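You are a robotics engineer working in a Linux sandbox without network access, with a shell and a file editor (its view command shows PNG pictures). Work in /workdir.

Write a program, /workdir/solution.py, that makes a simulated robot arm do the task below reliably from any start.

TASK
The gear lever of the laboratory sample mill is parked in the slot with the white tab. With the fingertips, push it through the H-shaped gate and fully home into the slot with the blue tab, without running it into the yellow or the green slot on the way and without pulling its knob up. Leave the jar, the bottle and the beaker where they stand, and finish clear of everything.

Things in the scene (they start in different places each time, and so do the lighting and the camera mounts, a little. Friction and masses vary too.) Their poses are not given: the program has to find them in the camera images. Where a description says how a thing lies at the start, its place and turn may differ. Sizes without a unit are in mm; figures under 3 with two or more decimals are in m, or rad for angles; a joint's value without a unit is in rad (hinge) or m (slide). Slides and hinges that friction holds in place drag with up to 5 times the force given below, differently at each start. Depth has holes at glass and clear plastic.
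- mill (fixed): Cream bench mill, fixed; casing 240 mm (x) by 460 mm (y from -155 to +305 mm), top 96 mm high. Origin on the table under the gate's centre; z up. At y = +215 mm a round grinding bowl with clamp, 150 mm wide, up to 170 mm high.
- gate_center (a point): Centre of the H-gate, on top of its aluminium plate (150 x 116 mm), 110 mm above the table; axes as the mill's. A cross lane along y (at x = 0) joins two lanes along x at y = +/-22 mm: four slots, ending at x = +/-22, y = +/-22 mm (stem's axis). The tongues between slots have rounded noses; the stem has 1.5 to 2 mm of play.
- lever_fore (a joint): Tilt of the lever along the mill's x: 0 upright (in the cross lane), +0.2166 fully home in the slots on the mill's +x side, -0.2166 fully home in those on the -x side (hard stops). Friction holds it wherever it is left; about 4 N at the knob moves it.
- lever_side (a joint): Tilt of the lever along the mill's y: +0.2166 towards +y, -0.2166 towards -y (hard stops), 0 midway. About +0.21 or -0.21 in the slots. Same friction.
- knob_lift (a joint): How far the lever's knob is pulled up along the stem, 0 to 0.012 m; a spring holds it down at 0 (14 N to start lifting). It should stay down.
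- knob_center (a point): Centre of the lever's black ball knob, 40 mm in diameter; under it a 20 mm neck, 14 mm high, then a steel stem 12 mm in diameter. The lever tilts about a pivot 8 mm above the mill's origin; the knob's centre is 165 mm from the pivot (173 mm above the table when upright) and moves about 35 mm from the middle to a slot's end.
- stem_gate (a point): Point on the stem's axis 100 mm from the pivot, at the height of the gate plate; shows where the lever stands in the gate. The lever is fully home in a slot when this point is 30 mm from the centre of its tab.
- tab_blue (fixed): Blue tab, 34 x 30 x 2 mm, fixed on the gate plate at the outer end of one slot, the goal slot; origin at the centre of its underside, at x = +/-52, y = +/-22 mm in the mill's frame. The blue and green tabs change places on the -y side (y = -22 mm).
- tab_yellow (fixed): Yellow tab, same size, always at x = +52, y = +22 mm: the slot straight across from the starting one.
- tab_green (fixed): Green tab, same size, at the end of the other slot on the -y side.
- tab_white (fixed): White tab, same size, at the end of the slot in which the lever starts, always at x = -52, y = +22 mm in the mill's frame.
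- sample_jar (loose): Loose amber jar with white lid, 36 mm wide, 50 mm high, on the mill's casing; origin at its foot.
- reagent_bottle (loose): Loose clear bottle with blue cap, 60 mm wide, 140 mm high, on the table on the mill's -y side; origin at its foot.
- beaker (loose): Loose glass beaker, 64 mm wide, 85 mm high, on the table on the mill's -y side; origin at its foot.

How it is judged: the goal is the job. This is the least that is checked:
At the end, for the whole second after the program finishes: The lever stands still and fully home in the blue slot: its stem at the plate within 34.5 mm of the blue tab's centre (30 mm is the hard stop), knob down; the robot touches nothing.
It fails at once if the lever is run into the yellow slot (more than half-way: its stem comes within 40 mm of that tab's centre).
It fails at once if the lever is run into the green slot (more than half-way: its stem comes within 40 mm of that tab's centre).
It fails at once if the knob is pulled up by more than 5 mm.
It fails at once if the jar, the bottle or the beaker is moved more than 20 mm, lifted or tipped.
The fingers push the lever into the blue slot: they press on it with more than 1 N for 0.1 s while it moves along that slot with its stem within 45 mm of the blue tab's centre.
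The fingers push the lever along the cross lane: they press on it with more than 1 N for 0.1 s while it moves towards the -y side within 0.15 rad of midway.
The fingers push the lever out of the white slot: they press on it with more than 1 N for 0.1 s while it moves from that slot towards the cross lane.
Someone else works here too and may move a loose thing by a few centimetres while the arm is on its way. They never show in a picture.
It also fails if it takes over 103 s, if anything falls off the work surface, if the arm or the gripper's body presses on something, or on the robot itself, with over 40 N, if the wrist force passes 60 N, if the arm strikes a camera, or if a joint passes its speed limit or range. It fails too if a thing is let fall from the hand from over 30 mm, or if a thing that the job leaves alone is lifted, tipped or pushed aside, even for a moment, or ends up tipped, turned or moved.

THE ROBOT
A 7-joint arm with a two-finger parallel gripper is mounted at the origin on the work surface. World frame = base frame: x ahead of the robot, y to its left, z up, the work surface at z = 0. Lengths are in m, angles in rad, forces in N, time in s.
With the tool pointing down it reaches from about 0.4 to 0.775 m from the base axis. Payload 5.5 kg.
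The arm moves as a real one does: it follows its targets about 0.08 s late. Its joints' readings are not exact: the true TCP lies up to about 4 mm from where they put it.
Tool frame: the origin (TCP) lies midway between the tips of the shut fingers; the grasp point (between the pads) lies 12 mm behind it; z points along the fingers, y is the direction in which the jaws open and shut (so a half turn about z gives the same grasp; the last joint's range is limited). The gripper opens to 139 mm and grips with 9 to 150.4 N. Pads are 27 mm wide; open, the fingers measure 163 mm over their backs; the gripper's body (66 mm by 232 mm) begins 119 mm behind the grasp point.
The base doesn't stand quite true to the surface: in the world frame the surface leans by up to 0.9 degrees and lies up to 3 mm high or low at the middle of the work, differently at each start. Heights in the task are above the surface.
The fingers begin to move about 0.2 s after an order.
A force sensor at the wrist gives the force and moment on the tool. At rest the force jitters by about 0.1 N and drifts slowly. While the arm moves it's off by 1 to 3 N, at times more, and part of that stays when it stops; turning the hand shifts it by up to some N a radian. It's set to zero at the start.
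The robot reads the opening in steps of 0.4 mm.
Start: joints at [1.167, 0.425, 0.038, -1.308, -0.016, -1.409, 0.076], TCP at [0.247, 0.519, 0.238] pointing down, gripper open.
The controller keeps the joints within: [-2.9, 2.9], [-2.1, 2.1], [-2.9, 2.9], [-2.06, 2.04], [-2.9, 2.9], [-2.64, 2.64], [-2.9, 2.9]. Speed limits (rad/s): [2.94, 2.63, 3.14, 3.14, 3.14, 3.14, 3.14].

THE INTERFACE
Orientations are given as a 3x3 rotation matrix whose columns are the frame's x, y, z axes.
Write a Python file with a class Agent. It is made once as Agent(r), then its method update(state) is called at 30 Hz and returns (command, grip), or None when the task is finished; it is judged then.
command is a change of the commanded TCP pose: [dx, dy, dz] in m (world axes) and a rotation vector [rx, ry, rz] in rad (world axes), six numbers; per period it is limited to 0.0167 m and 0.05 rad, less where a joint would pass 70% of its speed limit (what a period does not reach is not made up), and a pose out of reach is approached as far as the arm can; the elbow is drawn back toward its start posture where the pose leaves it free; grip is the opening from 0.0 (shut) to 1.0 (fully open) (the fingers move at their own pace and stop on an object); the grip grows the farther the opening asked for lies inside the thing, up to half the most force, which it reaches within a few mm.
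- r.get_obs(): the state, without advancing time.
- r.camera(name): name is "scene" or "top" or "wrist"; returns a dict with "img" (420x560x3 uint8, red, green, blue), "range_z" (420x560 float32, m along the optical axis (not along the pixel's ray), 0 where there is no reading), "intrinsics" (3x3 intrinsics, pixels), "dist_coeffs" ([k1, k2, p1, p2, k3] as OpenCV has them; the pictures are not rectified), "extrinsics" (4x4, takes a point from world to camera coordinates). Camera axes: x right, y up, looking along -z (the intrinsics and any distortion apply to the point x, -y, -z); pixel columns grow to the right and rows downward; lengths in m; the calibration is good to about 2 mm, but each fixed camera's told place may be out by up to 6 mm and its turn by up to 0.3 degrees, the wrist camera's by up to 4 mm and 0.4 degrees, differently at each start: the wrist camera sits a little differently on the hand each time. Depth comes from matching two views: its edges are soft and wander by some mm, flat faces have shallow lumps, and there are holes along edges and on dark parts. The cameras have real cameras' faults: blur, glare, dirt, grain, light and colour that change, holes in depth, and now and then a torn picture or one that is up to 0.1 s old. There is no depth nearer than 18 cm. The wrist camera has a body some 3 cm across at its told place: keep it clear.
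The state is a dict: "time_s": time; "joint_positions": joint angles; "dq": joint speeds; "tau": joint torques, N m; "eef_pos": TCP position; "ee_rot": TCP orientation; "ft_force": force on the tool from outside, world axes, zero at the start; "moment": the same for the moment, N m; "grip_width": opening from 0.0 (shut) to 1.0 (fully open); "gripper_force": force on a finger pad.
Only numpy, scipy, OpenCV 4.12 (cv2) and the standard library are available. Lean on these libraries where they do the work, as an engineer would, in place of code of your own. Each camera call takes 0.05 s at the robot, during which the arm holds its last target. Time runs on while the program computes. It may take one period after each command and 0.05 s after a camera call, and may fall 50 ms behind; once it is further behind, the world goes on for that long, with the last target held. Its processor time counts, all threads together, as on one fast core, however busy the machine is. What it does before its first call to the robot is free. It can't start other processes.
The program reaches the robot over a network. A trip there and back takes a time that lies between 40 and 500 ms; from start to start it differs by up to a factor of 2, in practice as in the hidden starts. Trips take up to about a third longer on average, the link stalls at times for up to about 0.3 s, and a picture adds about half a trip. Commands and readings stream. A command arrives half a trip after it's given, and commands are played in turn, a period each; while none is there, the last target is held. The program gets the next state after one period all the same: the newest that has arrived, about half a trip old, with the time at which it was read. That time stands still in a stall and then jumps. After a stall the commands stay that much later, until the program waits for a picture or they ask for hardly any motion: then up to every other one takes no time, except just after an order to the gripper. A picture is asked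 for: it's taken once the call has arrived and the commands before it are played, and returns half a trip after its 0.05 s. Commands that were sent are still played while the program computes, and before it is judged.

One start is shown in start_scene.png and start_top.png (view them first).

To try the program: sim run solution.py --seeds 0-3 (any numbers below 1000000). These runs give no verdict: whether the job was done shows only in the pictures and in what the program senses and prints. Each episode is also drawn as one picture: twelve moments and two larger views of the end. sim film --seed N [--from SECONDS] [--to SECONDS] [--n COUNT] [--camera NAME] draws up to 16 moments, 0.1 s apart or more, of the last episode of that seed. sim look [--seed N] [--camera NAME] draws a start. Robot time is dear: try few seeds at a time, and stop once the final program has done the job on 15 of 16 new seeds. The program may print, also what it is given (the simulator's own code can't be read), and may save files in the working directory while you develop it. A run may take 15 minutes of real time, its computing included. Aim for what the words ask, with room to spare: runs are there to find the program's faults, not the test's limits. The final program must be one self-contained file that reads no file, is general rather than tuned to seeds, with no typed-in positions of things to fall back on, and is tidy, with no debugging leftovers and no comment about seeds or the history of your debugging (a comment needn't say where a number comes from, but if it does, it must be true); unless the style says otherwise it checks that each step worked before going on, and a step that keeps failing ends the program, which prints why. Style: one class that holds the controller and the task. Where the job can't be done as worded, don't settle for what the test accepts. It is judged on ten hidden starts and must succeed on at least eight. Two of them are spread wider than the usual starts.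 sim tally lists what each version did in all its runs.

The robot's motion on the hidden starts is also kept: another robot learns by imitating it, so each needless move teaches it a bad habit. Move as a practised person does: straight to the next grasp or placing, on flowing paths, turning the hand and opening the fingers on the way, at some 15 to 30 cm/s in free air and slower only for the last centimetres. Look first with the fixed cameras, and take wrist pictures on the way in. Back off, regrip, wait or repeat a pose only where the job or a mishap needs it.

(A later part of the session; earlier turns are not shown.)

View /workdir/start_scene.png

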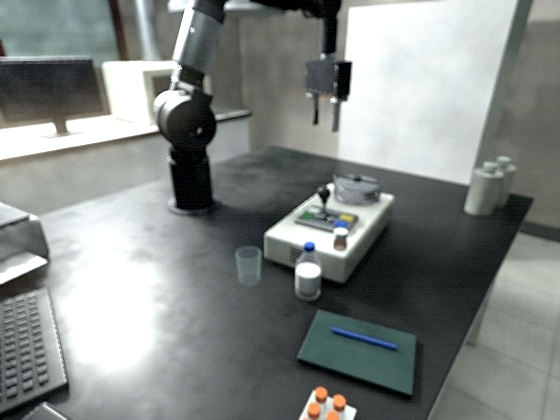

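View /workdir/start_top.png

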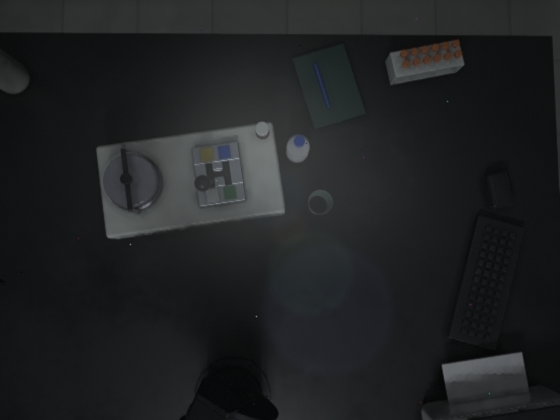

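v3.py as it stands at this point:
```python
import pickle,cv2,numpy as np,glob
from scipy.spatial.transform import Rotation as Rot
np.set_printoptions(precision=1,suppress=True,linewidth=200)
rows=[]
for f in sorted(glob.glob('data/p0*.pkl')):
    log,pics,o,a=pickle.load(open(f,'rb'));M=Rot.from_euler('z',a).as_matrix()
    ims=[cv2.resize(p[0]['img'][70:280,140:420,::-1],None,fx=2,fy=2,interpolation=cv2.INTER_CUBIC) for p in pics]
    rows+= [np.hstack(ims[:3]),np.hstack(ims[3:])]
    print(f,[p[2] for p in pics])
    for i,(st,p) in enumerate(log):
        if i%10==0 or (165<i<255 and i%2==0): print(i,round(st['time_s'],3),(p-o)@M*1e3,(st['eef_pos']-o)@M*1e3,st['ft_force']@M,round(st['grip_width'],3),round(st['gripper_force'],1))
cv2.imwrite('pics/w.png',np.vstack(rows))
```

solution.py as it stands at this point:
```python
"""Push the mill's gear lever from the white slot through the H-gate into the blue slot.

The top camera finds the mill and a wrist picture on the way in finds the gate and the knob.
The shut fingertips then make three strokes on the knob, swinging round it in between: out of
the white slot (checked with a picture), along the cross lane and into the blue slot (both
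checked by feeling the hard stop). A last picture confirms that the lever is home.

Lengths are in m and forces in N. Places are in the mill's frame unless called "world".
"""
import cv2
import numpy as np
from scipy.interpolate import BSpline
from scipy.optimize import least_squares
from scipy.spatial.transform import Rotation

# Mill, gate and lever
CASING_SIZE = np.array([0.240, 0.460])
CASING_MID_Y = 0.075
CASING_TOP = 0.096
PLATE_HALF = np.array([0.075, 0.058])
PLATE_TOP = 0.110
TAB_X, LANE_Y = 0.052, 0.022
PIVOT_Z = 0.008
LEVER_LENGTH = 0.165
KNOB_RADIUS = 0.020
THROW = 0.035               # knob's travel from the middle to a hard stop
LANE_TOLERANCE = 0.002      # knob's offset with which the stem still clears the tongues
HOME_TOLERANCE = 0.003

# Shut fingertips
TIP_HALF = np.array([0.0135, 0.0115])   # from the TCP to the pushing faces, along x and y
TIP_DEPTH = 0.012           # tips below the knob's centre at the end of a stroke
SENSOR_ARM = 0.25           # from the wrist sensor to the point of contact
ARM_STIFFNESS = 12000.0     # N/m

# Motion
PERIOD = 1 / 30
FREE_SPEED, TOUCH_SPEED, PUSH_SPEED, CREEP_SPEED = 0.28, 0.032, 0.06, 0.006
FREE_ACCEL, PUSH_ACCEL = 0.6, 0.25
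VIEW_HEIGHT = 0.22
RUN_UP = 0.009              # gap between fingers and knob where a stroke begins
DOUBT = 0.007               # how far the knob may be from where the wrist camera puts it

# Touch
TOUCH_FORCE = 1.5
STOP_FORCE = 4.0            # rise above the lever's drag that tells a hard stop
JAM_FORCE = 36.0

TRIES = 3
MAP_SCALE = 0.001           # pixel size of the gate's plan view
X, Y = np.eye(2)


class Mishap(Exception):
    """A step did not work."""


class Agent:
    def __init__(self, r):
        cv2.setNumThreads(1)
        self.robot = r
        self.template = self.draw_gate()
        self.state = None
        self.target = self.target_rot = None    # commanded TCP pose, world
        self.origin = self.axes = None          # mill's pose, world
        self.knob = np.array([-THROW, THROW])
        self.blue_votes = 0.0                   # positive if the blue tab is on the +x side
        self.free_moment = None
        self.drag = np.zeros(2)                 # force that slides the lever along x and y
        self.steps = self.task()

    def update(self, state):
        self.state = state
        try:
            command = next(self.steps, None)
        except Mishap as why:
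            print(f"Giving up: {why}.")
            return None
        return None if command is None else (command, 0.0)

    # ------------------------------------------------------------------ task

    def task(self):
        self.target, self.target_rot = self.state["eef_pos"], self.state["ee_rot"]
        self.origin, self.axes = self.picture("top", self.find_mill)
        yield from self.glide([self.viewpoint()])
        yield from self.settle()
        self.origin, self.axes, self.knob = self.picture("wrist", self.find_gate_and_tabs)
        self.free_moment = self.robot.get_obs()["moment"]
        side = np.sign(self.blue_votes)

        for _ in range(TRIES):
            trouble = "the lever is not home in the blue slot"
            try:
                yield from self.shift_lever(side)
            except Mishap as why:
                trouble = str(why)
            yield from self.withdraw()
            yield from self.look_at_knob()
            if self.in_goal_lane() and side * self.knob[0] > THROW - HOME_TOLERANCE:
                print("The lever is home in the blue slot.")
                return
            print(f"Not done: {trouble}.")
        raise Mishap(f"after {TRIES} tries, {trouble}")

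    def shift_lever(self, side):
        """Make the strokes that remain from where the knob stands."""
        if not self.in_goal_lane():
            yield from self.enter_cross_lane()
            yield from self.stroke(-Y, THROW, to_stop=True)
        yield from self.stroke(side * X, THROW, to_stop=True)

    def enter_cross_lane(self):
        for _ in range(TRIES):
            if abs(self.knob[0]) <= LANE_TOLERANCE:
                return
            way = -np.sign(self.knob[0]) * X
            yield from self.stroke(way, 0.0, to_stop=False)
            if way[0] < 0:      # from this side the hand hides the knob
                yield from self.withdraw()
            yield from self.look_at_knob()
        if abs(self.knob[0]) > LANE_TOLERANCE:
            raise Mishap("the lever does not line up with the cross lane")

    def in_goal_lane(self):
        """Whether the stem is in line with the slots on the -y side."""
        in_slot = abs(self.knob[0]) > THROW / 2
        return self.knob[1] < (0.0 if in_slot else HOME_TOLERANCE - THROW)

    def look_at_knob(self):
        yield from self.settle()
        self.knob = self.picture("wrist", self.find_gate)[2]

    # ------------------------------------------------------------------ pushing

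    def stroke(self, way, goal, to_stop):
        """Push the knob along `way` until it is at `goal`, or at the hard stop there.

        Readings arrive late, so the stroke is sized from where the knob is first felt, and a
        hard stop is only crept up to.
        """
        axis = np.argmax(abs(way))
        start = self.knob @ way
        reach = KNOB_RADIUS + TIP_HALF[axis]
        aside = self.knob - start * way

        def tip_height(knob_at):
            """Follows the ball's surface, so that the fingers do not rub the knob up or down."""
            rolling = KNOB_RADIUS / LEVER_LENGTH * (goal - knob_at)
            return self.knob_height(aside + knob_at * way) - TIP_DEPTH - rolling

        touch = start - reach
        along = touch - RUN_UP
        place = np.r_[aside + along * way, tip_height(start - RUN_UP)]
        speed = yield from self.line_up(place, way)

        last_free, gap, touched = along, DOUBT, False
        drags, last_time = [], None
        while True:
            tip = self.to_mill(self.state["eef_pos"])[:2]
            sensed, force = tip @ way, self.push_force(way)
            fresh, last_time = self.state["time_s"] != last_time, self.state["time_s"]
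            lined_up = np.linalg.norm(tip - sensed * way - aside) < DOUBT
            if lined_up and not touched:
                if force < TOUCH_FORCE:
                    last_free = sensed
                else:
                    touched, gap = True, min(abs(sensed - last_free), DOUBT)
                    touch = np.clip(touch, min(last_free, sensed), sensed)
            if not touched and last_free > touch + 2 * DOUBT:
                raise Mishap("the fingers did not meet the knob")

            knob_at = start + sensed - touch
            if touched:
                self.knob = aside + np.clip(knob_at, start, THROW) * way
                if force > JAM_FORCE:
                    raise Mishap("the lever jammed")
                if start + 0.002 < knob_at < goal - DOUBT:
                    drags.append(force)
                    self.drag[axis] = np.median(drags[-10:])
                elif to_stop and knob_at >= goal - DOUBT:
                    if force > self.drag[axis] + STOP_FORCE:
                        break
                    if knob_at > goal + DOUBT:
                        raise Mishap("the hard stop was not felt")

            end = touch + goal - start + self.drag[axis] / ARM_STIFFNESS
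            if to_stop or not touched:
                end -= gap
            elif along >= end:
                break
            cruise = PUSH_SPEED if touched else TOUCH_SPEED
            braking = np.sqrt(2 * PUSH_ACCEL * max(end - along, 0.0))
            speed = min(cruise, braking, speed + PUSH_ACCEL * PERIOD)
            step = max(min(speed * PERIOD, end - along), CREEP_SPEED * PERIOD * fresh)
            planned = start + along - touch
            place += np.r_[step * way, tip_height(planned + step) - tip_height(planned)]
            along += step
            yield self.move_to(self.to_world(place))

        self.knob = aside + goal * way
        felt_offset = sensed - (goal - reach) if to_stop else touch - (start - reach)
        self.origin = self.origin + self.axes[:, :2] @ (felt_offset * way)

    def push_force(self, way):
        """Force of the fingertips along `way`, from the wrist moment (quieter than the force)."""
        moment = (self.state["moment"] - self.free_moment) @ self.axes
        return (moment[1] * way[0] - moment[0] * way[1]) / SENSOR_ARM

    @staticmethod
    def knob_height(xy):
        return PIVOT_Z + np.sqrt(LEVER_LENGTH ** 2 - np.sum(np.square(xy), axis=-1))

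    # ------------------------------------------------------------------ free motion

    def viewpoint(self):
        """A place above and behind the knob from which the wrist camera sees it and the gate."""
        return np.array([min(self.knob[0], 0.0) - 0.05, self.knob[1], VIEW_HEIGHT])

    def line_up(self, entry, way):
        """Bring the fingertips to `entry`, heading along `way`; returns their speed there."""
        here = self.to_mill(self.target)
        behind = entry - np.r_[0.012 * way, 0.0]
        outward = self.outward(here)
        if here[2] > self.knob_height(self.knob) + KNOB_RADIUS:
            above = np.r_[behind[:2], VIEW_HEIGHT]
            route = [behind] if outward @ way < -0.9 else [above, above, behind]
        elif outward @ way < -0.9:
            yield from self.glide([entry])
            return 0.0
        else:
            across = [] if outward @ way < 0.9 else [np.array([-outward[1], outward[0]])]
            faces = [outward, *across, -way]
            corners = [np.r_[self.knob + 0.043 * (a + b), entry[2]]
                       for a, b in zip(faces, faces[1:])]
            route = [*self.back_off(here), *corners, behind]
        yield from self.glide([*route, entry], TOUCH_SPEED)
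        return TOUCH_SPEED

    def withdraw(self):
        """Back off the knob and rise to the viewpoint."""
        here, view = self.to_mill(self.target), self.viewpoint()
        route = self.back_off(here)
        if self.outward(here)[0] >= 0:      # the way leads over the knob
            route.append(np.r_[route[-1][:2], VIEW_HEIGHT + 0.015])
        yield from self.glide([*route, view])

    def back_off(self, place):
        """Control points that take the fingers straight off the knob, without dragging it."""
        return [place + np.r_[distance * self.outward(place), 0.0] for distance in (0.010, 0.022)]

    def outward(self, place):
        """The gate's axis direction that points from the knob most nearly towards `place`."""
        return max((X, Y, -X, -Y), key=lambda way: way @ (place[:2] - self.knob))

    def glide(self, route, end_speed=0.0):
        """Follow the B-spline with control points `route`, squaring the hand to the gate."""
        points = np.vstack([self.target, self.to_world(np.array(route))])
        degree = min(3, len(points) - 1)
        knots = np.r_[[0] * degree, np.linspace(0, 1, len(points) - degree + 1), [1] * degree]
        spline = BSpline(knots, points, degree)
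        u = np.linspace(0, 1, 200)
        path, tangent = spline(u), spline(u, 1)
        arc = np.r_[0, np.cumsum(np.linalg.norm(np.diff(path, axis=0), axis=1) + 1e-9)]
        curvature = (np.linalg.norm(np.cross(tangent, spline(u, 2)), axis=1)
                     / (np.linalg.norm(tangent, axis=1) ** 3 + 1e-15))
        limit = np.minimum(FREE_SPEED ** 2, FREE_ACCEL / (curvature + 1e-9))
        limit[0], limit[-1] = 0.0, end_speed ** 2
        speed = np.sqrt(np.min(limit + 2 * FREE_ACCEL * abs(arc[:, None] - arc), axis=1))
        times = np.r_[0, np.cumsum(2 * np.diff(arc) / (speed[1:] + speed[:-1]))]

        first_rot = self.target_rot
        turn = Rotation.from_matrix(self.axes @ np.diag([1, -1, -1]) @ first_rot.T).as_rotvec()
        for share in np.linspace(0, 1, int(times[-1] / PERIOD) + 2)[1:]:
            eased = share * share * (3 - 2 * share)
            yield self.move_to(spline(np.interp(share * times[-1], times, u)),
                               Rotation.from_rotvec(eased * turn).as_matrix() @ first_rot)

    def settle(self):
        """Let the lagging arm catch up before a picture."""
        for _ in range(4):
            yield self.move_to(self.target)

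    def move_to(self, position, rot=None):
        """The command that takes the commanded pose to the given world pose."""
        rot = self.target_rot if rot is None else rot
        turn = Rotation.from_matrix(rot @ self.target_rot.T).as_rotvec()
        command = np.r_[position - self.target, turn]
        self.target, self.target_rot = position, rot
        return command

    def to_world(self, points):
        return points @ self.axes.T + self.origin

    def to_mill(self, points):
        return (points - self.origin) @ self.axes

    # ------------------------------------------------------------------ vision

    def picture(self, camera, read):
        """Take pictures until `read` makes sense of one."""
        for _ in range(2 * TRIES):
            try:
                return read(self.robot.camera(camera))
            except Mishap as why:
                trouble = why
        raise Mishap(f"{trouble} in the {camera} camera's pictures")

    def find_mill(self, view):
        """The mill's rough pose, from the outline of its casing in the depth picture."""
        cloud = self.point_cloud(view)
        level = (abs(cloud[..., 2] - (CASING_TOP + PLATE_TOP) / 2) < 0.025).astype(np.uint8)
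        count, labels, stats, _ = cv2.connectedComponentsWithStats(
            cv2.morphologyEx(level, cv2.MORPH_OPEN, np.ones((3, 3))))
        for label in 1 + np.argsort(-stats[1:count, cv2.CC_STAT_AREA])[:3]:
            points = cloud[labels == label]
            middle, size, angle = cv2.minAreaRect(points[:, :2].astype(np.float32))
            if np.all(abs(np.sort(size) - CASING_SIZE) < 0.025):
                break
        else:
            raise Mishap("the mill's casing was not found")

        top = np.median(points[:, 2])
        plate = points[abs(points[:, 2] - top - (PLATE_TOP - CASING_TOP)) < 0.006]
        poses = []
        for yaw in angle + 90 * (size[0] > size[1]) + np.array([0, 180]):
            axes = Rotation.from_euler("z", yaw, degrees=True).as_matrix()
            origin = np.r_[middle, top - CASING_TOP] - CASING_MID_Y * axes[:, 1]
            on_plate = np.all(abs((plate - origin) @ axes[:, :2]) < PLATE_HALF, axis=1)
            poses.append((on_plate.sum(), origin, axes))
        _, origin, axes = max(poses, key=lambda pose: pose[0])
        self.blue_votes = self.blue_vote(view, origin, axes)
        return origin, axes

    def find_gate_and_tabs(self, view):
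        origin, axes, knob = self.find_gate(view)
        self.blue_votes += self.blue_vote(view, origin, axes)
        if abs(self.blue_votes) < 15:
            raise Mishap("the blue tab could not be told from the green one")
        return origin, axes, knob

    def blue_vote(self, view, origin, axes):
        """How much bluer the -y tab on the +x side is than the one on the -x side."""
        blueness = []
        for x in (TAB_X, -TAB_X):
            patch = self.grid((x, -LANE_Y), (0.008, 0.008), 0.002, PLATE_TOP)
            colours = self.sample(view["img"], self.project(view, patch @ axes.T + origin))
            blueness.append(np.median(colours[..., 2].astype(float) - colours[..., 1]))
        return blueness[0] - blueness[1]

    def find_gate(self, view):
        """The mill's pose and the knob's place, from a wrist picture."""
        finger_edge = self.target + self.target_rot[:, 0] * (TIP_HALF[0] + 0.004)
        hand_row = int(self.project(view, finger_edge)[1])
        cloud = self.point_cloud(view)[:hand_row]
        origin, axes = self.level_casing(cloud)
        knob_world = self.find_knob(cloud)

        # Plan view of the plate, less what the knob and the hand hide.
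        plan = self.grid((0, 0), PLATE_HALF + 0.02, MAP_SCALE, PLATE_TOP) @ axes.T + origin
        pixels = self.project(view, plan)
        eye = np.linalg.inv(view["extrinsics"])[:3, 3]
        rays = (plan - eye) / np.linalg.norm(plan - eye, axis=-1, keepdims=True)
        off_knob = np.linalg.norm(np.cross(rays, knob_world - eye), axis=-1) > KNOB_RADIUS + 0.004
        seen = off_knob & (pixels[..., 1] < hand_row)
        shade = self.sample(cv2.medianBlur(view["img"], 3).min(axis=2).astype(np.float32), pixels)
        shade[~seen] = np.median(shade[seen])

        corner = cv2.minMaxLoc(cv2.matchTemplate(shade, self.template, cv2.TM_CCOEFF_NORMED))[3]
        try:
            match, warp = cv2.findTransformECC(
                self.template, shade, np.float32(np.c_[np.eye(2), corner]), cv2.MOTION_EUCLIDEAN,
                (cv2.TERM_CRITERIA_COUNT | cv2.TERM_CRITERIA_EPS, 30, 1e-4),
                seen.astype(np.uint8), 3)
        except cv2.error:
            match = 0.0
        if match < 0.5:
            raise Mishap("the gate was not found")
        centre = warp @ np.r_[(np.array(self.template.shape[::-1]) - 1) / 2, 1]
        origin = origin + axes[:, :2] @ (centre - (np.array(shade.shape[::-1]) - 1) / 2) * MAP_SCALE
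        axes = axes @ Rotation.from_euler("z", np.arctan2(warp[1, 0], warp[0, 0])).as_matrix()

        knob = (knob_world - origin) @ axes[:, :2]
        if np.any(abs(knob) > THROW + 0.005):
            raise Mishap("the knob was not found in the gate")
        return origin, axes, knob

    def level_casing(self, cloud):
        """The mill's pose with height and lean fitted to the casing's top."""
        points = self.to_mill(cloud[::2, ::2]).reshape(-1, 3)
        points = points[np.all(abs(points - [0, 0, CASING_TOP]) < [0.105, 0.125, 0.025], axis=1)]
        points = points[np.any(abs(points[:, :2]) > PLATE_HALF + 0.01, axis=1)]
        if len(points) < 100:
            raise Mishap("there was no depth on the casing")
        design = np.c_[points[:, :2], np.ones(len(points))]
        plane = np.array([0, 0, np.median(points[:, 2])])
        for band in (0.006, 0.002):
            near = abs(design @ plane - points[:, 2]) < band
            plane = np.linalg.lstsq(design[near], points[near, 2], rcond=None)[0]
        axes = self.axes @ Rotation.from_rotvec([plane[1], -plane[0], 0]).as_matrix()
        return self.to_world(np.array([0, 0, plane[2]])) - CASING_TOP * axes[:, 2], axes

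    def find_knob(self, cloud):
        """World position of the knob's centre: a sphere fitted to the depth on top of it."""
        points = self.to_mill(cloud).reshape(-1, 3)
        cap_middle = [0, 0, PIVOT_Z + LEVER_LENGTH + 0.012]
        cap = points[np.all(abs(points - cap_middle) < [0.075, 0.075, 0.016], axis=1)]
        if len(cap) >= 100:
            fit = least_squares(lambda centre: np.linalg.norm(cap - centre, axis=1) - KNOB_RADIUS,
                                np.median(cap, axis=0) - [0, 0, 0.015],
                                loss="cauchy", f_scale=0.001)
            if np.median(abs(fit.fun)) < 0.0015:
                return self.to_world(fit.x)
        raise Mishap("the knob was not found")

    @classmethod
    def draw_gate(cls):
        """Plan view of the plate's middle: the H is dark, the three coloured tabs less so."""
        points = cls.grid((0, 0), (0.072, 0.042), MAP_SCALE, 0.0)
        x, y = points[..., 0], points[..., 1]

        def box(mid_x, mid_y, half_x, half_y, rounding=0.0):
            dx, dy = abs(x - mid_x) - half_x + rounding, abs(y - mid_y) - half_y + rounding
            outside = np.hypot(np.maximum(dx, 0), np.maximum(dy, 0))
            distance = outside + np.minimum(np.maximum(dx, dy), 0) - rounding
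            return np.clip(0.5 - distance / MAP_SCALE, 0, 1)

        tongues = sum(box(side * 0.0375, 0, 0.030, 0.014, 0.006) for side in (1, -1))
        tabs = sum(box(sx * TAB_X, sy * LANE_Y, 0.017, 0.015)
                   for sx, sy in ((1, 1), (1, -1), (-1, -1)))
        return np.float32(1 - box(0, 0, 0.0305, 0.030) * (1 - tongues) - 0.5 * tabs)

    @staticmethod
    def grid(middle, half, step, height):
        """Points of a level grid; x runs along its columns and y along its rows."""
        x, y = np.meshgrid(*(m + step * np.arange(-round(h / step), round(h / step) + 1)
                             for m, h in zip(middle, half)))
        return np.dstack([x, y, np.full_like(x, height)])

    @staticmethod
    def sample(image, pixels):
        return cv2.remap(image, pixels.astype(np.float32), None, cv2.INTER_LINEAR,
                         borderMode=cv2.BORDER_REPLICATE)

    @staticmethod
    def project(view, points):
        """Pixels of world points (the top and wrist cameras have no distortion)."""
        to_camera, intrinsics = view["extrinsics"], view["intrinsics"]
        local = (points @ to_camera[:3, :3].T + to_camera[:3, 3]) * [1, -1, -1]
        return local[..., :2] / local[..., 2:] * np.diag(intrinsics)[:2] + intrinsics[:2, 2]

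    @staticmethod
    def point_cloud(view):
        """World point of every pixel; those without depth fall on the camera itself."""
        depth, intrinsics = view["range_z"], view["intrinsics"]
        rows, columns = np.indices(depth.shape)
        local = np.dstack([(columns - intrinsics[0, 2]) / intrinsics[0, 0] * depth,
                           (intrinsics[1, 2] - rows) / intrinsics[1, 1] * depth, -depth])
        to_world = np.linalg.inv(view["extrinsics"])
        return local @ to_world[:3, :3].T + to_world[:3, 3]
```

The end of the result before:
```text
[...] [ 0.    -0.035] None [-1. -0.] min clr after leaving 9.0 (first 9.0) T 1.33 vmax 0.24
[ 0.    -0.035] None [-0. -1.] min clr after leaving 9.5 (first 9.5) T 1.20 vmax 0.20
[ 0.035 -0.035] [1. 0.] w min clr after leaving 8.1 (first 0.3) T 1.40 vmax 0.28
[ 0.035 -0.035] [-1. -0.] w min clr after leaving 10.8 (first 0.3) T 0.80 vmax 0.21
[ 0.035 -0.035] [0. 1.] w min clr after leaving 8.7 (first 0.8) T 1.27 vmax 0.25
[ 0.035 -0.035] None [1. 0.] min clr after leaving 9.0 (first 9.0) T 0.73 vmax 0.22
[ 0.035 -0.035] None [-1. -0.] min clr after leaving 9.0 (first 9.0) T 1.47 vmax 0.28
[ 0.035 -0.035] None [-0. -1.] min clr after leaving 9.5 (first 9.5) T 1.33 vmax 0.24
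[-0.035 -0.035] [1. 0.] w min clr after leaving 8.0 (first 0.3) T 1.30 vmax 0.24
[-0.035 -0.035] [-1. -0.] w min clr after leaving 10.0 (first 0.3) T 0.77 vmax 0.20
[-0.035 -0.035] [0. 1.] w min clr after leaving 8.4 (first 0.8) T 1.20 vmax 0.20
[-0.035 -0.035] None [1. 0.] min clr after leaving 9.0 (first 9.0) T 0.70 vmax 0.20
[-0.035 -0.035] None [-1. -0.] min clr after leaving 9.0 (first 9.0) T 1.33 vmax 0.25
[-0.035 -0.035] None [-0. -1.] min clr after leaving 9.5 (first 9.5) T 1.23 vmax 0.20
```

```bash
cd /workdir; python3 - <<'E'
s=open('solution.py').read()
s=s.replace("ARM_STIFFNESS = 12000.0     # N/m","ARM_STIFFNESS = 6000.0      # N/m, at the fingertips")
s=s.replace("LANE_TOLERANCE = 0.002      #","LANE_TOLERANCE = 0.0024     #")
s=s.replace("0.043 * (a + b)","0.046 * (a + b)").replace("JAM_FORCE = 36.0","JAM_FORCE = 38.0")
s=s.replace("PLATE_HALF + 0.02, MAP","PLATE_HALF + 0.03, MAP")
s=s.replace("if force < TOUCH_FORCE:","if force < TOUCH_FORCE or sensed < touch - RUN_UP:")
open('solution.py','w').write(s)
E
cat > fault.py <<'E'

_B2=Agent
class Agent(_B2):
    n=0;cut=False
    def stroke(s,way,goal,to_stop):
        s.n+=1;A=s.blue_votes<0
        if s.n==1: goal+=0.006 if A else -0.006
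        if to_stop and not s.cut and (way[0]!=0)==A:
            s.cut=True
            yield from super().stroke(way,goal-(0.007 if A else 0.03),False)
            if not A: raise Mishap('injected')
            return
        yield from super().stroke(way,goal,to_stop)
E
cat solution.py wrap.py fault.py > devf.py; sim run devf.py --seeds 6-7
```

```text
seed 6: ran (25.37 s)
  peaks (forces smoothed over 0.04 s; joint_speed as a share of its limit): {'wrist_N': 19.75, 'joint_speed': 0.23}
  printed:
    mill [ 526.6 -104.     4.2] yaw 6
    t=3.2 pic knob [-24.9  34.1] dorigin [-3.6  1.2  0.3] votes -299.0
    t=5.6 stroke [1. 0.] felt [ 1.3 -0.   0. ] drag [8.3 0. ]
    t=5.7 pic knob [ 5.  33.9] dorigin [-0.9  0.1  0.6] votes -299.0
    t=8.5 stroke [-1. -0.] felt [ 0.5  0.  -0. ] drag [8.3 0. ]
    t=9.9 pic knob [ 1.9 34.1] dorigin [-1.7  0.   0.4] votes -299.0
    t=14.5 stroke [-0. -1.] felt [ 0.  -0.9 -0. ] drag [8.3 6.7]
    t=16.7 stroke [-1. -0.] felt [-0.2  0.  -0. ] drag [7.2 6.7]
    t=18.2 pic knob [-26.8 -34.1] dorigin [-0.9  0.5  0.6] votes -299.0
    Not done: the lever is not home in the blue slot.
    t=22.1 stroke [-1. -0.] felt [-0.6 -0.   0. ] drag [7.2 6.7]
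    t=23.5 pic knob [-34.8 -34.4] dorigin [-0.3  0.6  0.5] votes -299.0
    The lever is home in the blue slot.
    data/r-0.1379.pkl
seed 7: ran (21.11 s)
  peaks (forces smoothed over 0.04 s; joint_speed as a share of its limit): {'wrist_N': 25.88, 'joint_speed': 0.19}
  printed:
    mill [488.2   0.6   0.7] yaw -2
    t=2.7 pic knob [-31.8  34.1] dorigin [-5.2  1.2  2. ] votes 324.0
    t=5.0 stroke [1. 0.] felt [ 1.9 -0.  -0. ] drag [9.5 0. ]
    t=5.2 pic knob [-5.9 34.2] dorigin [-1.3  0.2  0.5] votes 324.0
    t=6.4 stroke [1. 0.] felt [0. 0. 0.] drag [9.5 0. ]
    t=6.5 pic knob [-0.4 34.1] dorigin [-1.1  0.1  0.6] votes 324.0
    t=9.4 stroke [-0. -1.] felt [0. 0. 0.] drag [9.5 7.9]
    t=10.7 pic knob [-1.  -1.8] dorigin [ 0.  -0.1  0.4] votes 324.0
    Not done: injected.
    t=14.9 stroke [-0. -1.] felt [-0.  -2.7 -0. ] drag [9.5 6.7]
    t=18.1 stroke [1. 0.] felt [1.8 0.  0. ] drag [7.  6.7]
    t=19.1 pic knob [ 35.  -35.2] dorigin [-3.1  2.5  0.4] votes 324.0
    The lever is home in the blue slot.
    data/r-0.1185.pkl
seed 6 drawn, picture: /workdir/pics/film_20_6.png
seed 7 drawn, picture: /workdir/pics/film_20_7.png
2 run
```

```bash
cd /workdir; python3 - <<'E'
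s=open('solution.py').read()
s=s.replace('''print("The lever is home in the blue slot.")''','''x, y = 1000 * self.knob
                print(f"The lever is home in the blue slot, knob at ({x:.1f}, {y:.1f}) mm.")''')
s=s.replace('''        last_free, gap, touched = along, DOUBT, False
''','''        # `along` is the commanded TCP and `touch` the TCP at first contact, known to within `gap`.
        last_free, gap, touched = along, DOUBT, False
''')
s=s.replace('''            end = touch + goal''','''            # Brake towards `end`; past it, creep on only while fresh readings arrive.
            end = touch + goal''')
s=s.replace('''        self.knob = aside + goal * way
        felt''','''        # What was felt corrects the camera's idea of where the mill stands.
        self.knob = aside + goal * way
        felt''')
s=s.replace("self.knob = np.array([-THROW, THROW])","self.knob = np.array([-THROW, THROW])   # in the white slot, until a picture places it")
open('solution.py','w').write(s)
E
sed -n 1,275p solution.py; awk 'length>100' solution.py
```

```bash
cd /workdir; sim run solution.py --seeds 100-107
```

```text
"""Push the mill's gear lever from the white slot through the H-gate into the blue slot.

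The top camera finds the mill and a wrist picture on the way in finds the gate and the knob.
The shut fingertips then make three strokes on the knob, swinging round it in between: out of
the white slot (checked with a picture), along the cross lane and into the blue slot (both
checked by feeling the hard stop). A last picture confirms that the lever is home.

Lengths are in m and forces in N. Places are in the mill's frame unless called "world".
"""
import cv2
import numpy as np
from scipy.interpolate import BSpline
from scipy.optimize import least_squares
from scipy.spatial.transform import Rotation

# Mill, gate and lever
CASING_SIZE = np.array([0.240, 0.460])
CASING_MID_Y = 0.075
CASING_TOP = 0.096
PLATE_HALF = np.array([0.075, 0.058])
PLATE_TOP = 0.110
TAB_X, LANE_Y = 0.052, 0.022
PIVOT_Z = 0.008
LEVER_LENGTH = 0.165
KNOB_RADIUS = 0.020
THROW = 0.035               # knob's travel from the middle to a hard stop
LANE_TOLERANCE = 0.0024     # knob's offset with which the stem still clears the tongues
HOME_TOLERANCE = 0.003

# Shut fingertips
TIP_HALF = np.array([0.0135, 0.0115])   # from the TCP to the pushing faces, along x and y
TIP_DEPTH = 0.012           # tips below the knob's centre at the end of a stroke
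SENSOR_ARM = 0.25           # from the wrist sensor to the point of contact
ARM_STIFFNESS = 6000.0      # N/m, at the fingertips

# Motion
PERIOD = 1 / 30
FREE_SPEED, TOUCH_SPEED, PUSH_SPEED, CREEP_SPEED = 0.28, 0.032, 0.06, 0.006
FREE_ACCEL, PUSH_ACCEL = 0.6, 0.25
VIEW_HEIGHT = 0.22
RUN_UP = 0.009              # gap between fingers and knob where a stroke begins
DOUBT = 0.007               # how far the knob may be from where the wrist camera puts it

# Touch
TOUCH_FORCE = 1.5
STOP_FORCE = 4.0            # rise above the lever's drag that tells a hard stop
JAM_FORCE = 38.0

TRIES = 3
MAP_SCALE = 0.001           # pixel size of the gate's plan view
X, Y = np.eye(2)


class Mishap(Exception):
    """A step did not work."""


class Agent:
    def __init__(self, r):
        cv2.setNumThreads(1)
        self.robot = r
        self.template = self.draw_gate()
        self.state = None
        self.target = self.target_rot = None    # commanded TCP pose, world
        self.origin = self.axes = None          # mill's pose, world
        self.knob = np.array([-THROW, THROW])   # in the white slot, until a picture places it
        self.blue_votes = 0.0                   # positive if the blue tab is on the +x side
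        self.free_moment = None
        self.drag = np.zeros(2)                 # force that slides the lever along x and y
        self.steps = self.task()

    def update(self, state):
        self.state = state
        try:
            command = next(self.steps, None)
        except Mishap as why:
            print(f"Giving up: {why}.")
            return None
        return None if command is None else (command, 0.0)

    # ------------------------------------------------------------------ task

    def task(self):
        self.target, self.target_rot = self.state["eef_pos"], self.state["ee_rot"]
        self.origin, self.axes = self.picture("top", self.find_mill)
        yield from self.glide([self.viewpoint()])
        yield from self.settle()
        self.origin, self.axes, self.knob = self.picture("wrist", self.find_gate_and_tabs)
        self.free_moment = self.robot.get_obs()["moment"]
        side = np.sign(self.blue_votes)

        for _ in range(TRIES):
            trouble = "the lever is not home in the blue slot"
            try:
                yield from self.shift_lever(side)
            except Mishap as why:
                trouble = str(why)
            yield from self.withdraw()
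            yield from self.look_at_knob()
            if self.in_goal_lane() and side * self.knob[0] > THROW - HOME_TOLERANCE:
                x, y = 1000 * self.knob
                print(f"The lever is home in the blue slot, knob at ({x:.1f}, {y:.1f}) mm.")
                return
            print(f"Not done: {trouble}.")
        raise Mishap(f"after {TRIES} tries, {trouble}")

    def shift_lever(self, side):
        """Make the strokes that remain from where the knob stands."""
        if not self.in_goal_lane():
            yield from self.enter_cross_lane()
            yield from self.stroke(-Y, THROW, to_stop=True)
        yield from self.stroke(side * X, THROW, to_stop=True)

    def enter_cross_lane(self):
        for _ in range(TRIES):
            if abs(self.knob[0]) <= LANE_TOLERANCE:
                return
            way = -np.sign(self.knob[0]) * X
            yield from self.stroke(way, 0.0, to_stop=False)
            if way[0] < 0:      # from this side the hand hides the knob
                yield from self.withdraw()
            yield from self.look_at_knob()
        if abs(self.knob[0]) > LANE_TOLERANCE:
            raise Mishap("the lever does not line up with the cross lane")

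    def in_goal_lane(self):
        """Whether the stem is in line with the slots on the -y side."""
        in_slot = abs(self.knob[0]) > THROW / 2
        return self.knob[1] < (0.0 if in_slot else HOME_TOLERANCE - THROW)

    def look_at_knob(self):
        yield from self.settle()
        self.knob = self.picture("wrist", self.find_gate)[2]

    # ------------------------------------------------------------------ pushing

    def stroke(self, way, goal, to_stop):
        """Push the knob along `way` until it is at `goal`, or at the hard stop there.

        Readings arrive late, so the stroke is sized from where the knob is first felt, and a
        hard stop is only crept up to.
        """
        axis = np.argmax(abs(way))
        start = self.knob @ way
        reach = KNOB_RADIUS + TIP_HALF[axis]
        aside = self.knob - start * way

        def tip_height(knob_at):
            """Follows the ball's surface, so that the fingers do not rub the knob up or down."""
            rolling = KNOB_RADIUS / LEVER_LENGTH * (goal - knob_at)
            return self.knob_height(aside + knob_at * way) - TIP_DEPTH - rolling

        touch = start - reach
        along = touch - RUN_UP
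        place = np.r_[aside + along * way, tip_height(start - RUN_UP)]
        speed = yield from self.line_up(place, way)

        # `along` is the commanded TCP and `touch` the TCP at first contact, known to within `gap`.
        last_free, gap, touched = along, DOUBT, False
        drags, last_time = [], None
        while True:
            tip = self.to_mill(self.state["eef_pos"])[:2]
            sensed, force = tip @ way, self.push_force(way)
            fresh, last_time = self.state["time_s"] != last_time, self.state["time_s"]
            lined_up = np.linalg.norm(tip - sensed * way - aside) < DOUBT
            if lined_up and not touched:
                if force < TOUCH_FORCE or sensed < touch - RUN_UP:
                    last_free = sensed
                else:
                    touched, gap = True, min(abs(sensed - last_free), DOUBT)
                    touch = np.clip(touch, min(last_free, sensed), sensed)
            if not touched and last_free > touch + 2 * DOUBT:
                raise Mishap("the fingers did not meet the knob")

            knob_at = start + sensed - touch
            if touched:
                self.knob = aside + np.clip(knob_at, start, THROW) * way
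                if force > JAM_FORCE:
                    raise Mishap("the lever jammed")
                if start + 0.002 < knob_at < goal - DOUBT:
                    drags.append(force)
                    self.drag[axis] = np.median(drags[-10:])
                elif to_stop and knob_at >= goal - DOUBT:
                    if force > self.drag[axis] + STOP_FORCE:
                        break
                    if knob_at > goal + DOUBT:
                        raise Mishap("the hard stop was not felt")

            # Brake towards `end`; past it, creep on only while fresh readings arrive.
            end = touch + goal - start + self.drag[axis] / ARM_STIFFNESS
            if to_stop or not touched:
                end -= gap
            elif along >= end:
                break
            cruise = PUSH_SPEED if touched else TOUCH_SPEED
            braking = np.sqrt(2 * PUSH_ACCEL * max(end - along, 0.0))
            speed = min(cruise, braking, speed + PUSH_ACCEL * PERIOD)
            step = max(min(speed * PERIOD, end - along), CREEP_SPEED * PERIOD * fresh)
            planned = start + along - touch
            place += np.r_[step * way, tip_height(planned + step) - tip_height(planned)]
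            along += step
            yield self.move_to(self.to_world(place))

        # What was felt corrects the camera's idea of where the mill stands.
        self.knob = aside + goal * way
        felt_offset = sensed - (goal - reach) if to_stop else touch - (start - reach)
        self.origin = self.origin + self.axes[:, :2] @ (felt_offset * way)

    def push_force(self, way):
        """Force of the fingertips along `way`, from the wrist moment (quieter than the force)."""
        moment = (self.state["moment"] - self.free_moment) @ self.axes
        return (moment[1] * way[0] - moment[0] * way[1]) / SENSOR_ARM

    @staticmethod
    def knob_height(xy):
        return PIVOT_Z + np.sqrt(LEVER_LENGTH ** 2 - np.sum(np.square(xy), axis=-1))

    # ------------------------------------------------------------------ free motion

    def viewpoint(self):
        """A place above and behind the knob from which the wrist camera sees it and the gate."""
        return np.array([min(self.knob[0], 0.0) - 0.05, self.knob[1], VIEW_HEIGHT])

    def line_up(self, entry, way):
        """Bring the fingertips to `entry`, heading along `way`; returns their speed there."""
        here = self.to_mill(self.target)
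        behind = entry - np.r_[0.012 * way, 0.0]
        outward = self.outward(here)
        if here[2] > self.knob_height(self.knob) + KNOB_RADIUS:
            above = np.r_[behind[:2], VIEW_HEIGHT]
            route = [behind] if outward @ way < -0.9 else [above, above, behind]
        elif outward @ way < -0.9:
            yield from self.glide([entry])
            return 0.0
        else:
            across = [] if outward @ way < 0.9 else [np.array([-outward[1], outward[0]])]
            faces = [outward, *across, -way]
            corners = [np.r_[self.knob + 0.046 * (a + b), entry[2]]
                       for a, b in zip(faces, faces[1:])]
            route = [*self.back_off(here), *corners, behind]
        yield from self.glide([*route, entry], TOUCH_SPEED)
        return TOUCH_SPEED

    def withdraw(self):
        """Back off the knob and rise to the viewpoint."""
        here, view = self.to_mill(self.target), self.viewpoint()
        route = self.back_off(here)
        if self.outward(here)[0] >= 0:      # the way leads over the knob
            route.append(np.r_[route[-1][:2], VIEW_HEIGHT + 0.015])
        yield from self.glide([*route, view])

    def back_off(self, place):
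        """Control points that take the fingers straight off the knob, without dragging it."""
        return [place + np.r_[distance * self.outward(place), 0.0] for distance in (0.010, 0.022)]

    def outward(self, place):
        """The gate's axis direction that points from the knob most nearly towards `place`."""
        return max((X, Y, -X, -Y), key=lambda way: way @ (place[:2] - self.knob))

    def glide(self, route, end_speed=0.0):
        """Follow the B-spline with control points `route`, squaring the hand to the gate."""
        points = np.vstack([self.target, self.to_world(np.array(route))])
        degree = min(3, len(points) - 1)
        knots = np.r_[[0] * degree, np.linspace(0, 1, len(points) - degree + 1), [1] * degree]
        spline = BSpline(knots, points, degree)
        u = np.linspace(0, 1, 200)
        path, tangent = spline(u), spline(u, 1)
        arc = np.r_[0, np.cumsum(np.linalg.norm(np.diff(path, axis=0), axis=1) + 1e-9)]
        curvature = (np.linalg.norm(np.cross(tangent, spline(u, 2)), axis=1)
                     / (np.linalg.norm(tangent, axis=1) ** 3 + 1e-15))
        limit = np.minimum(FREE_SPEED ** 2, FREE_ACCEL / (curvature + 1e-9))
        limit[0], limit[-1] = 0.0, end_speed ** 2
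        speed = np.sqrt(np.min(limit + 2 * FREE_ACCEL * abs(arc[:, None] - arc), axis=1))
        times = np.r_[0, np.cumsum(2 * np.diff(arc) / (speed[1:] + speed[:-1]))]
```

```text
seed 100: ran (14.91 s)
  peaks (forces smoothed over 0.04 s; joint_speed as a share of its limit): {'wrist_N': 23.29, 'joint_speed': 0.16}
  printed:
    The lever is home in the blue slot, knob at (34.6, -35.2) mm.
seed 101: ran (16.18 s)
  peaks (forces smoothed over 0.04 s; joint_speed as a share of its limit): {'wrist_N': 25.53, 'joint_speed': 0.21}
  printed:
    The lever is home in the blue slot, knob at (34.9, -35.3) mm.
seed 102: ran (14.67 s)
  peaks (forces smoothed over 0.04 s; joint_speed as a share of its limit): {'wrist_N': 21.05, 'joint_speed': 0.18}
  printed:
    The lever is home in the blue slot, knob at (35.3, -35.3) mm.
seed 103: ran (16.38 s)
  peaks (forces smoothed over 0.04 s; joint_speed as a share of its limit): {'wrist_N': 25.3, 'joint_speed': 0.27}
  printed:
    The lever is home in the blue slot, knob at (-33.7, -35.0) mm.
seed 104: ran (15.71 s)
  peaks (forces smoothed over 0.04 s; joint_speed as a share of its limit): {'wrist_N': 18.16, 'joint_speed': 0.17}
  printed:
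    The lever is home in the blue slot, knob at (-34.3, -34.1) mm.
seed 105: ran (14.62 s)
  peaks (forces smoothed over 0.04 s; joint_speed as a share of its limit): {'wrist_N': 17.19, 'joint_speed': 0.18}
  printed:
    The lever is home in the blue slot, knob at (-34.9, -34.5) mm.
seed 106: ran (15.77 s)
  peaks (forces smoothed over 0.04 s; joint_speed as a share of its limit): {'wrist_N': 23.22, 'joint_speed': 0.23}
  printed:
    The lever is home in the blue slot, knob at (-34.2, -34.2) mm.
seed 107: ran (15.51 s)
  peaks (forces smoothed over 0.04 s; joint_speed as a share of its limit): {'wrist_N': 22.66, 'joint_speed': 0.19}
  printed:
    The lever is home in the blue slot, knob at (34.7, -34.8) mm.
seed 100 drawn, picture: /workdir/pics/film_28_100.png
seed 101 drawn, picture: /workdir/pics/film_28_101.png
seed 102 drawn, picture: /workdir/pics/film_28_102.png
seed 103 drawn, picture: /workdir/pics/film_28_103.png
seed 104 drawn, picture: /workdir/pics/film_28_104.png
seed 105 drawn, picture: /workdir/pics/film_28_105.png
seed 106 drawn, picture: /workdir/pics/film_28_106.png
seed 107 drawn, picture: /workdir/pics/film_28_107.png
8 run
```

```bash
cd /workdir; sim run solution.py --seeds 108-115; python3 - <<'E'
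import cv2,glob,numpy as np
ims=[]
for s in range(100,116):
    im=cv2.imread(glob.glob(f'pics/film_*_{s}.png')[0]);c=im[725:975,130:560].copy();cv2.putText(c,str(s),(5,20),0,.7,(0,0,255),2);ims.append(c)
cv2.imwrite('pics/w.png',np.vstack([np.hstack(ims[i:i+4]) for i in range(0,16,4)]))
E
sim tally
```

View /workdir/pics/w.png

```bash
cd /workdir; sim film --seed 103 --from 4 --to 15 --n 16 --camera wrist
```

```text
seed 108: ran (15.42 s)
  peaks (forces smoothed over 0.04 s; joint_speed as a share of its limit): {'wrist_N': 20.64, 'joint_speed': 0.21}
  printed:
    The lever is home in the blue slot, knob at (-34.6, -34.3) mm.
seed 109: ran (15.57 s)
  peaks (forces smoothed over 0.04 s; joint_speed as a share of its limit): {'wrist_N': 19.25, 'joint_speed': 0.18}
  printed:
    The lever is home in the blue slot, knob at (-33.7, -34.4) mm.
seed 110: ran (15.36 s)
  peaks (forces smoothed over 0.04 s; joint_speed as a share of its limit): {'wrist_N': 26.59, 'joint_speed': 0.2}
  printed:
    The lever is home in the blue slot, knob at (35.0, -35.4) mm.
seed 111: ran (15.1 s)
  peaks (forces smoothed over 0.04 s; joint_speed as a share of its limit): {'wrist_N': 21.21, 'joint_speed': 0.2}
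  printed:
    The lever is home in the blue slot, knob at (-33.9, -34.6) mm.
seed 112: ran (15.81 s)
  peaks (forces smoothed over 0.04 s; joint_speed as a share of its limit): {'wrist_N': 20.27, 'joint_speed': 0.21}
  printed:
    The lever is home in the blue slot, knob at (-34.2, -34.5) mm.
seed 113: ran (16.37 s)
  peaks (forces smoothed over 0.04 s; joint_speed as a share of its limit): {'wrist_N': 22.13, 'joint_speed': 0.26}
  printed:
    The lever is home in the blue slot, knob at (-34.3, -34.5) mm.
seed 114: ran (15.79 s)
  peaks (forces smoothed over 0.04 s; joint_speed as a share of its limit): {'wrist_N': 25.76, 'joint_speed': 0.32}
  printed:
    The lever is home in the blue slot, knob at (-34.0, -35.2) mm.
seed 115: ran (14.32 s)
  peaks (forces smoothed over 0.04 s; joint_speed as a share of its limit): {'wrist_N': 25.18, 'joint_speed': 0.22}
  printed:
    The lever is home in the blue slot, knob at (35.1, -34.8) mm.
seed 108 drawn, picture: /workdir/pics/film_36_108.png
seed 109 drawn, picture: /workdir/pics/film_36_109.png
seed 110 drawn, picture: /workdir/pics/film_36_110.png
seed 111 drawn, picture: /workdir/pics/film_36_111.png
seed 112 drawn, picture: /workdir/pics/film_36_112.png
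seed 113 drawn, picture: /workdir/pics/film_36_113.png
seed 114 drawn, picture: /workdir/pics/film_36_114.png
seed 115 drawn, picture: /workdir/pics/film_36_115.png
8 run
version 1, grab.py: 8 runs, on seeds 0-7; peak wrist force 0 N, highest fall 0 mm, largest shift of a thing to be left alone 0 mm
version 2, probe.py: 2 runs, on seeds 0-1; peak wrist force 15 N, highest fall 0 mm, largest shift of a thing to be left alone 0 mm
version 3, dev.py: 2 runs, on seeds 0-1; peak wrist force 22 N, highest fall 0 mm, largest shift of a thing to be left alone 0 mm
version 4, dev.py: 6 runs, on seeds 2-7; peak wrist force 27 N, highest fall 0 mm, largest shift of a thing to be left alone 0 mm
version 5, devf.py: 2 runs, on seeds 6-7; peak wrist force 26 N, highest fall 0 mm, largest shift of a thing to be left alone 0 mm
version 6, solution.py as it stands: 16 runs, on seeds 100-115; peak wrist force 27 N, highest fall 0 mm, largest shift of a thing to be left alone 0 mm
```

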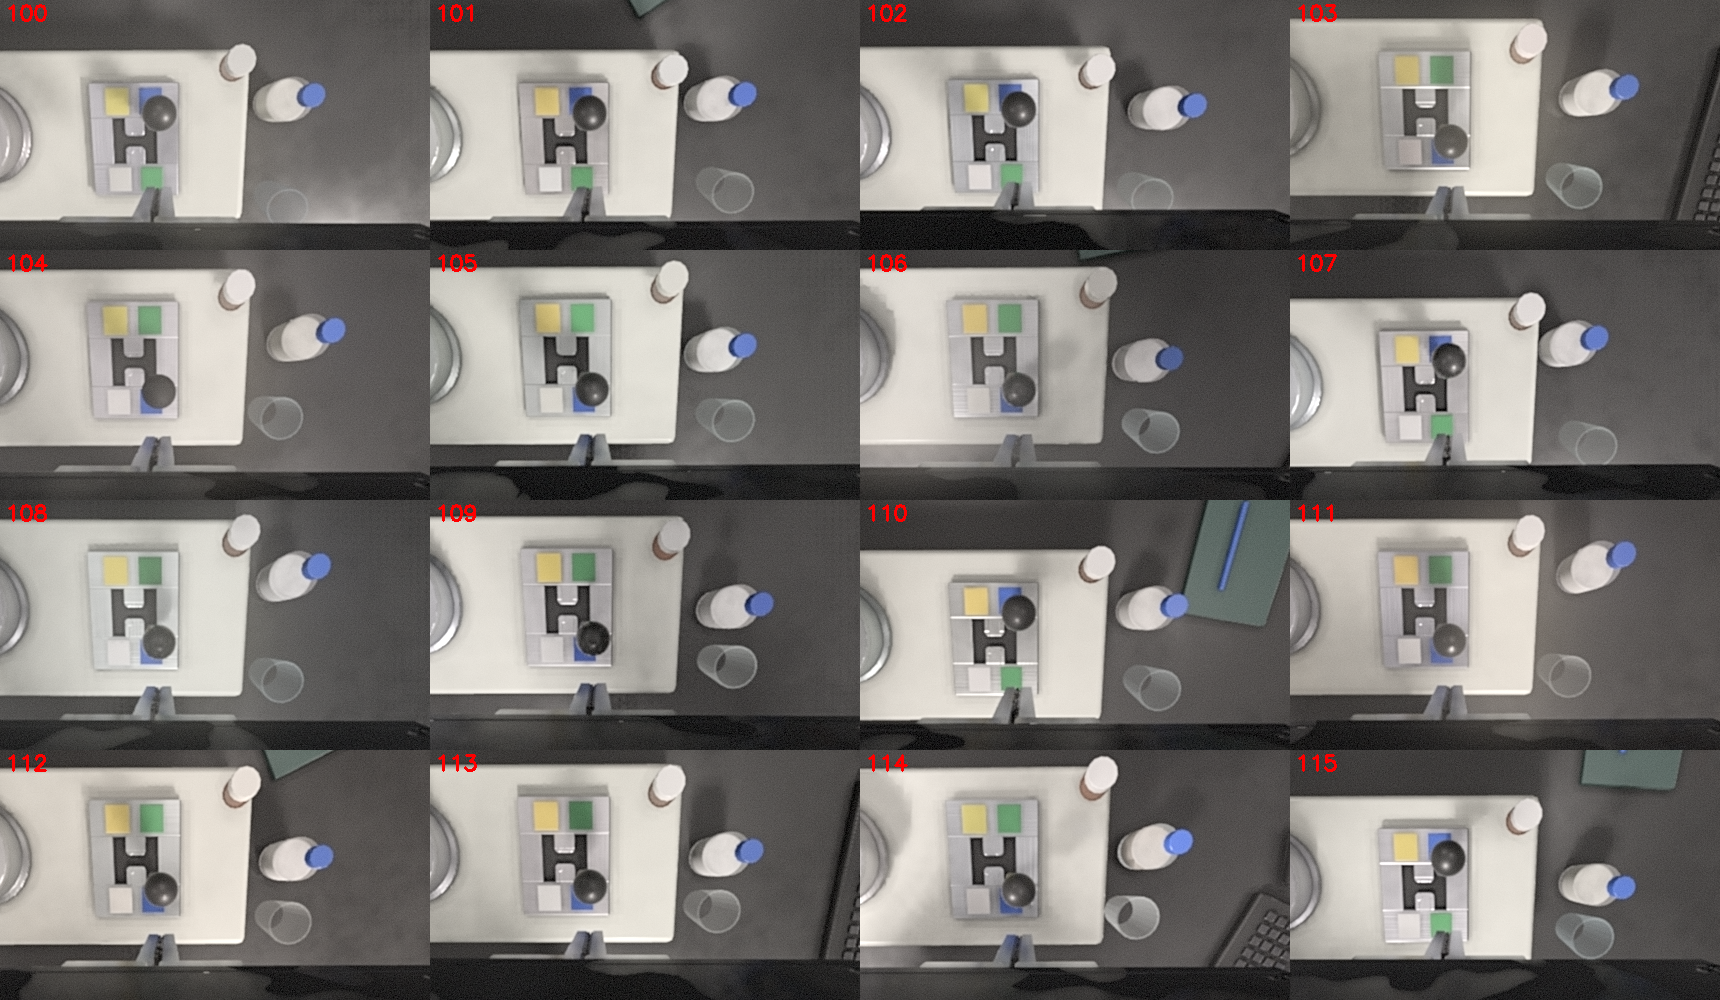

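```text
picture: /workdir/pics/part_0_103.png
```

View /workdir/pics/part_0_103.png

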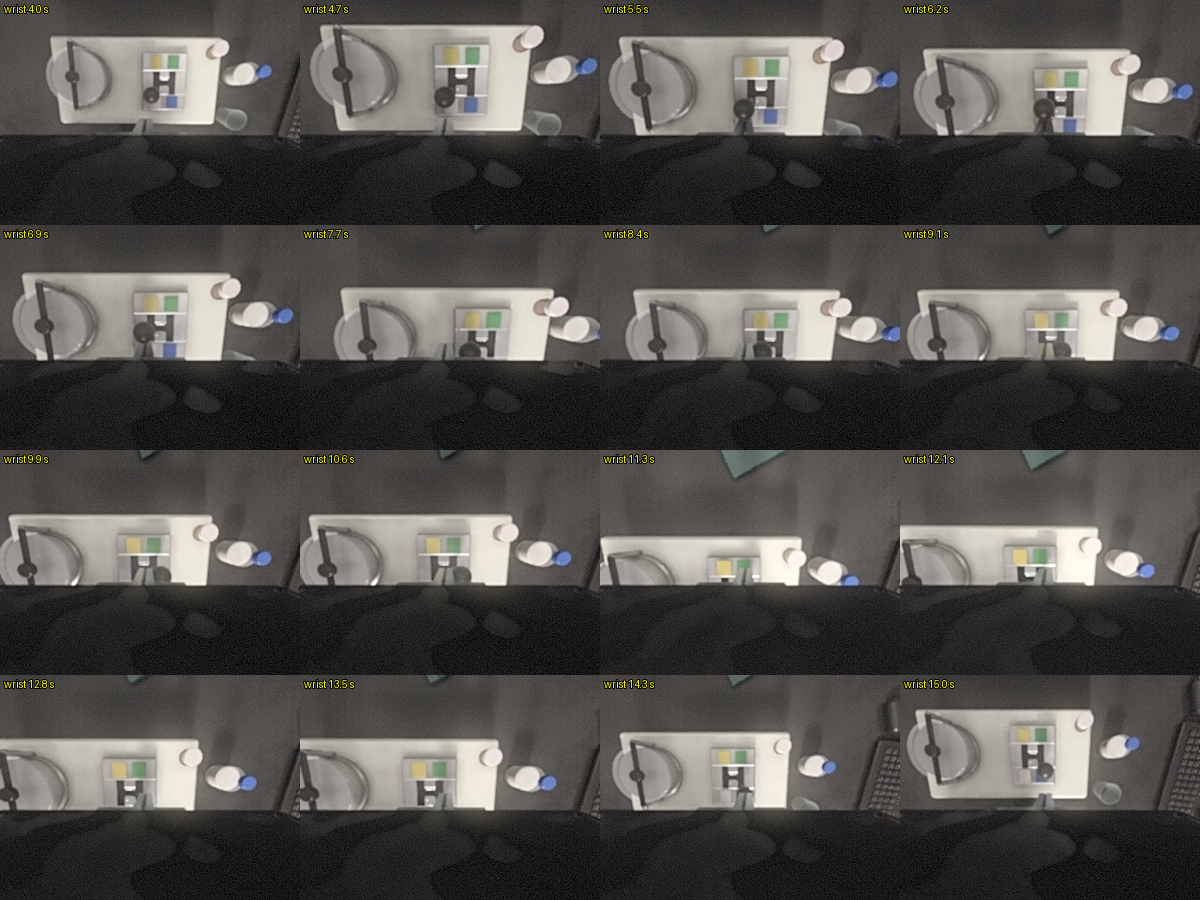

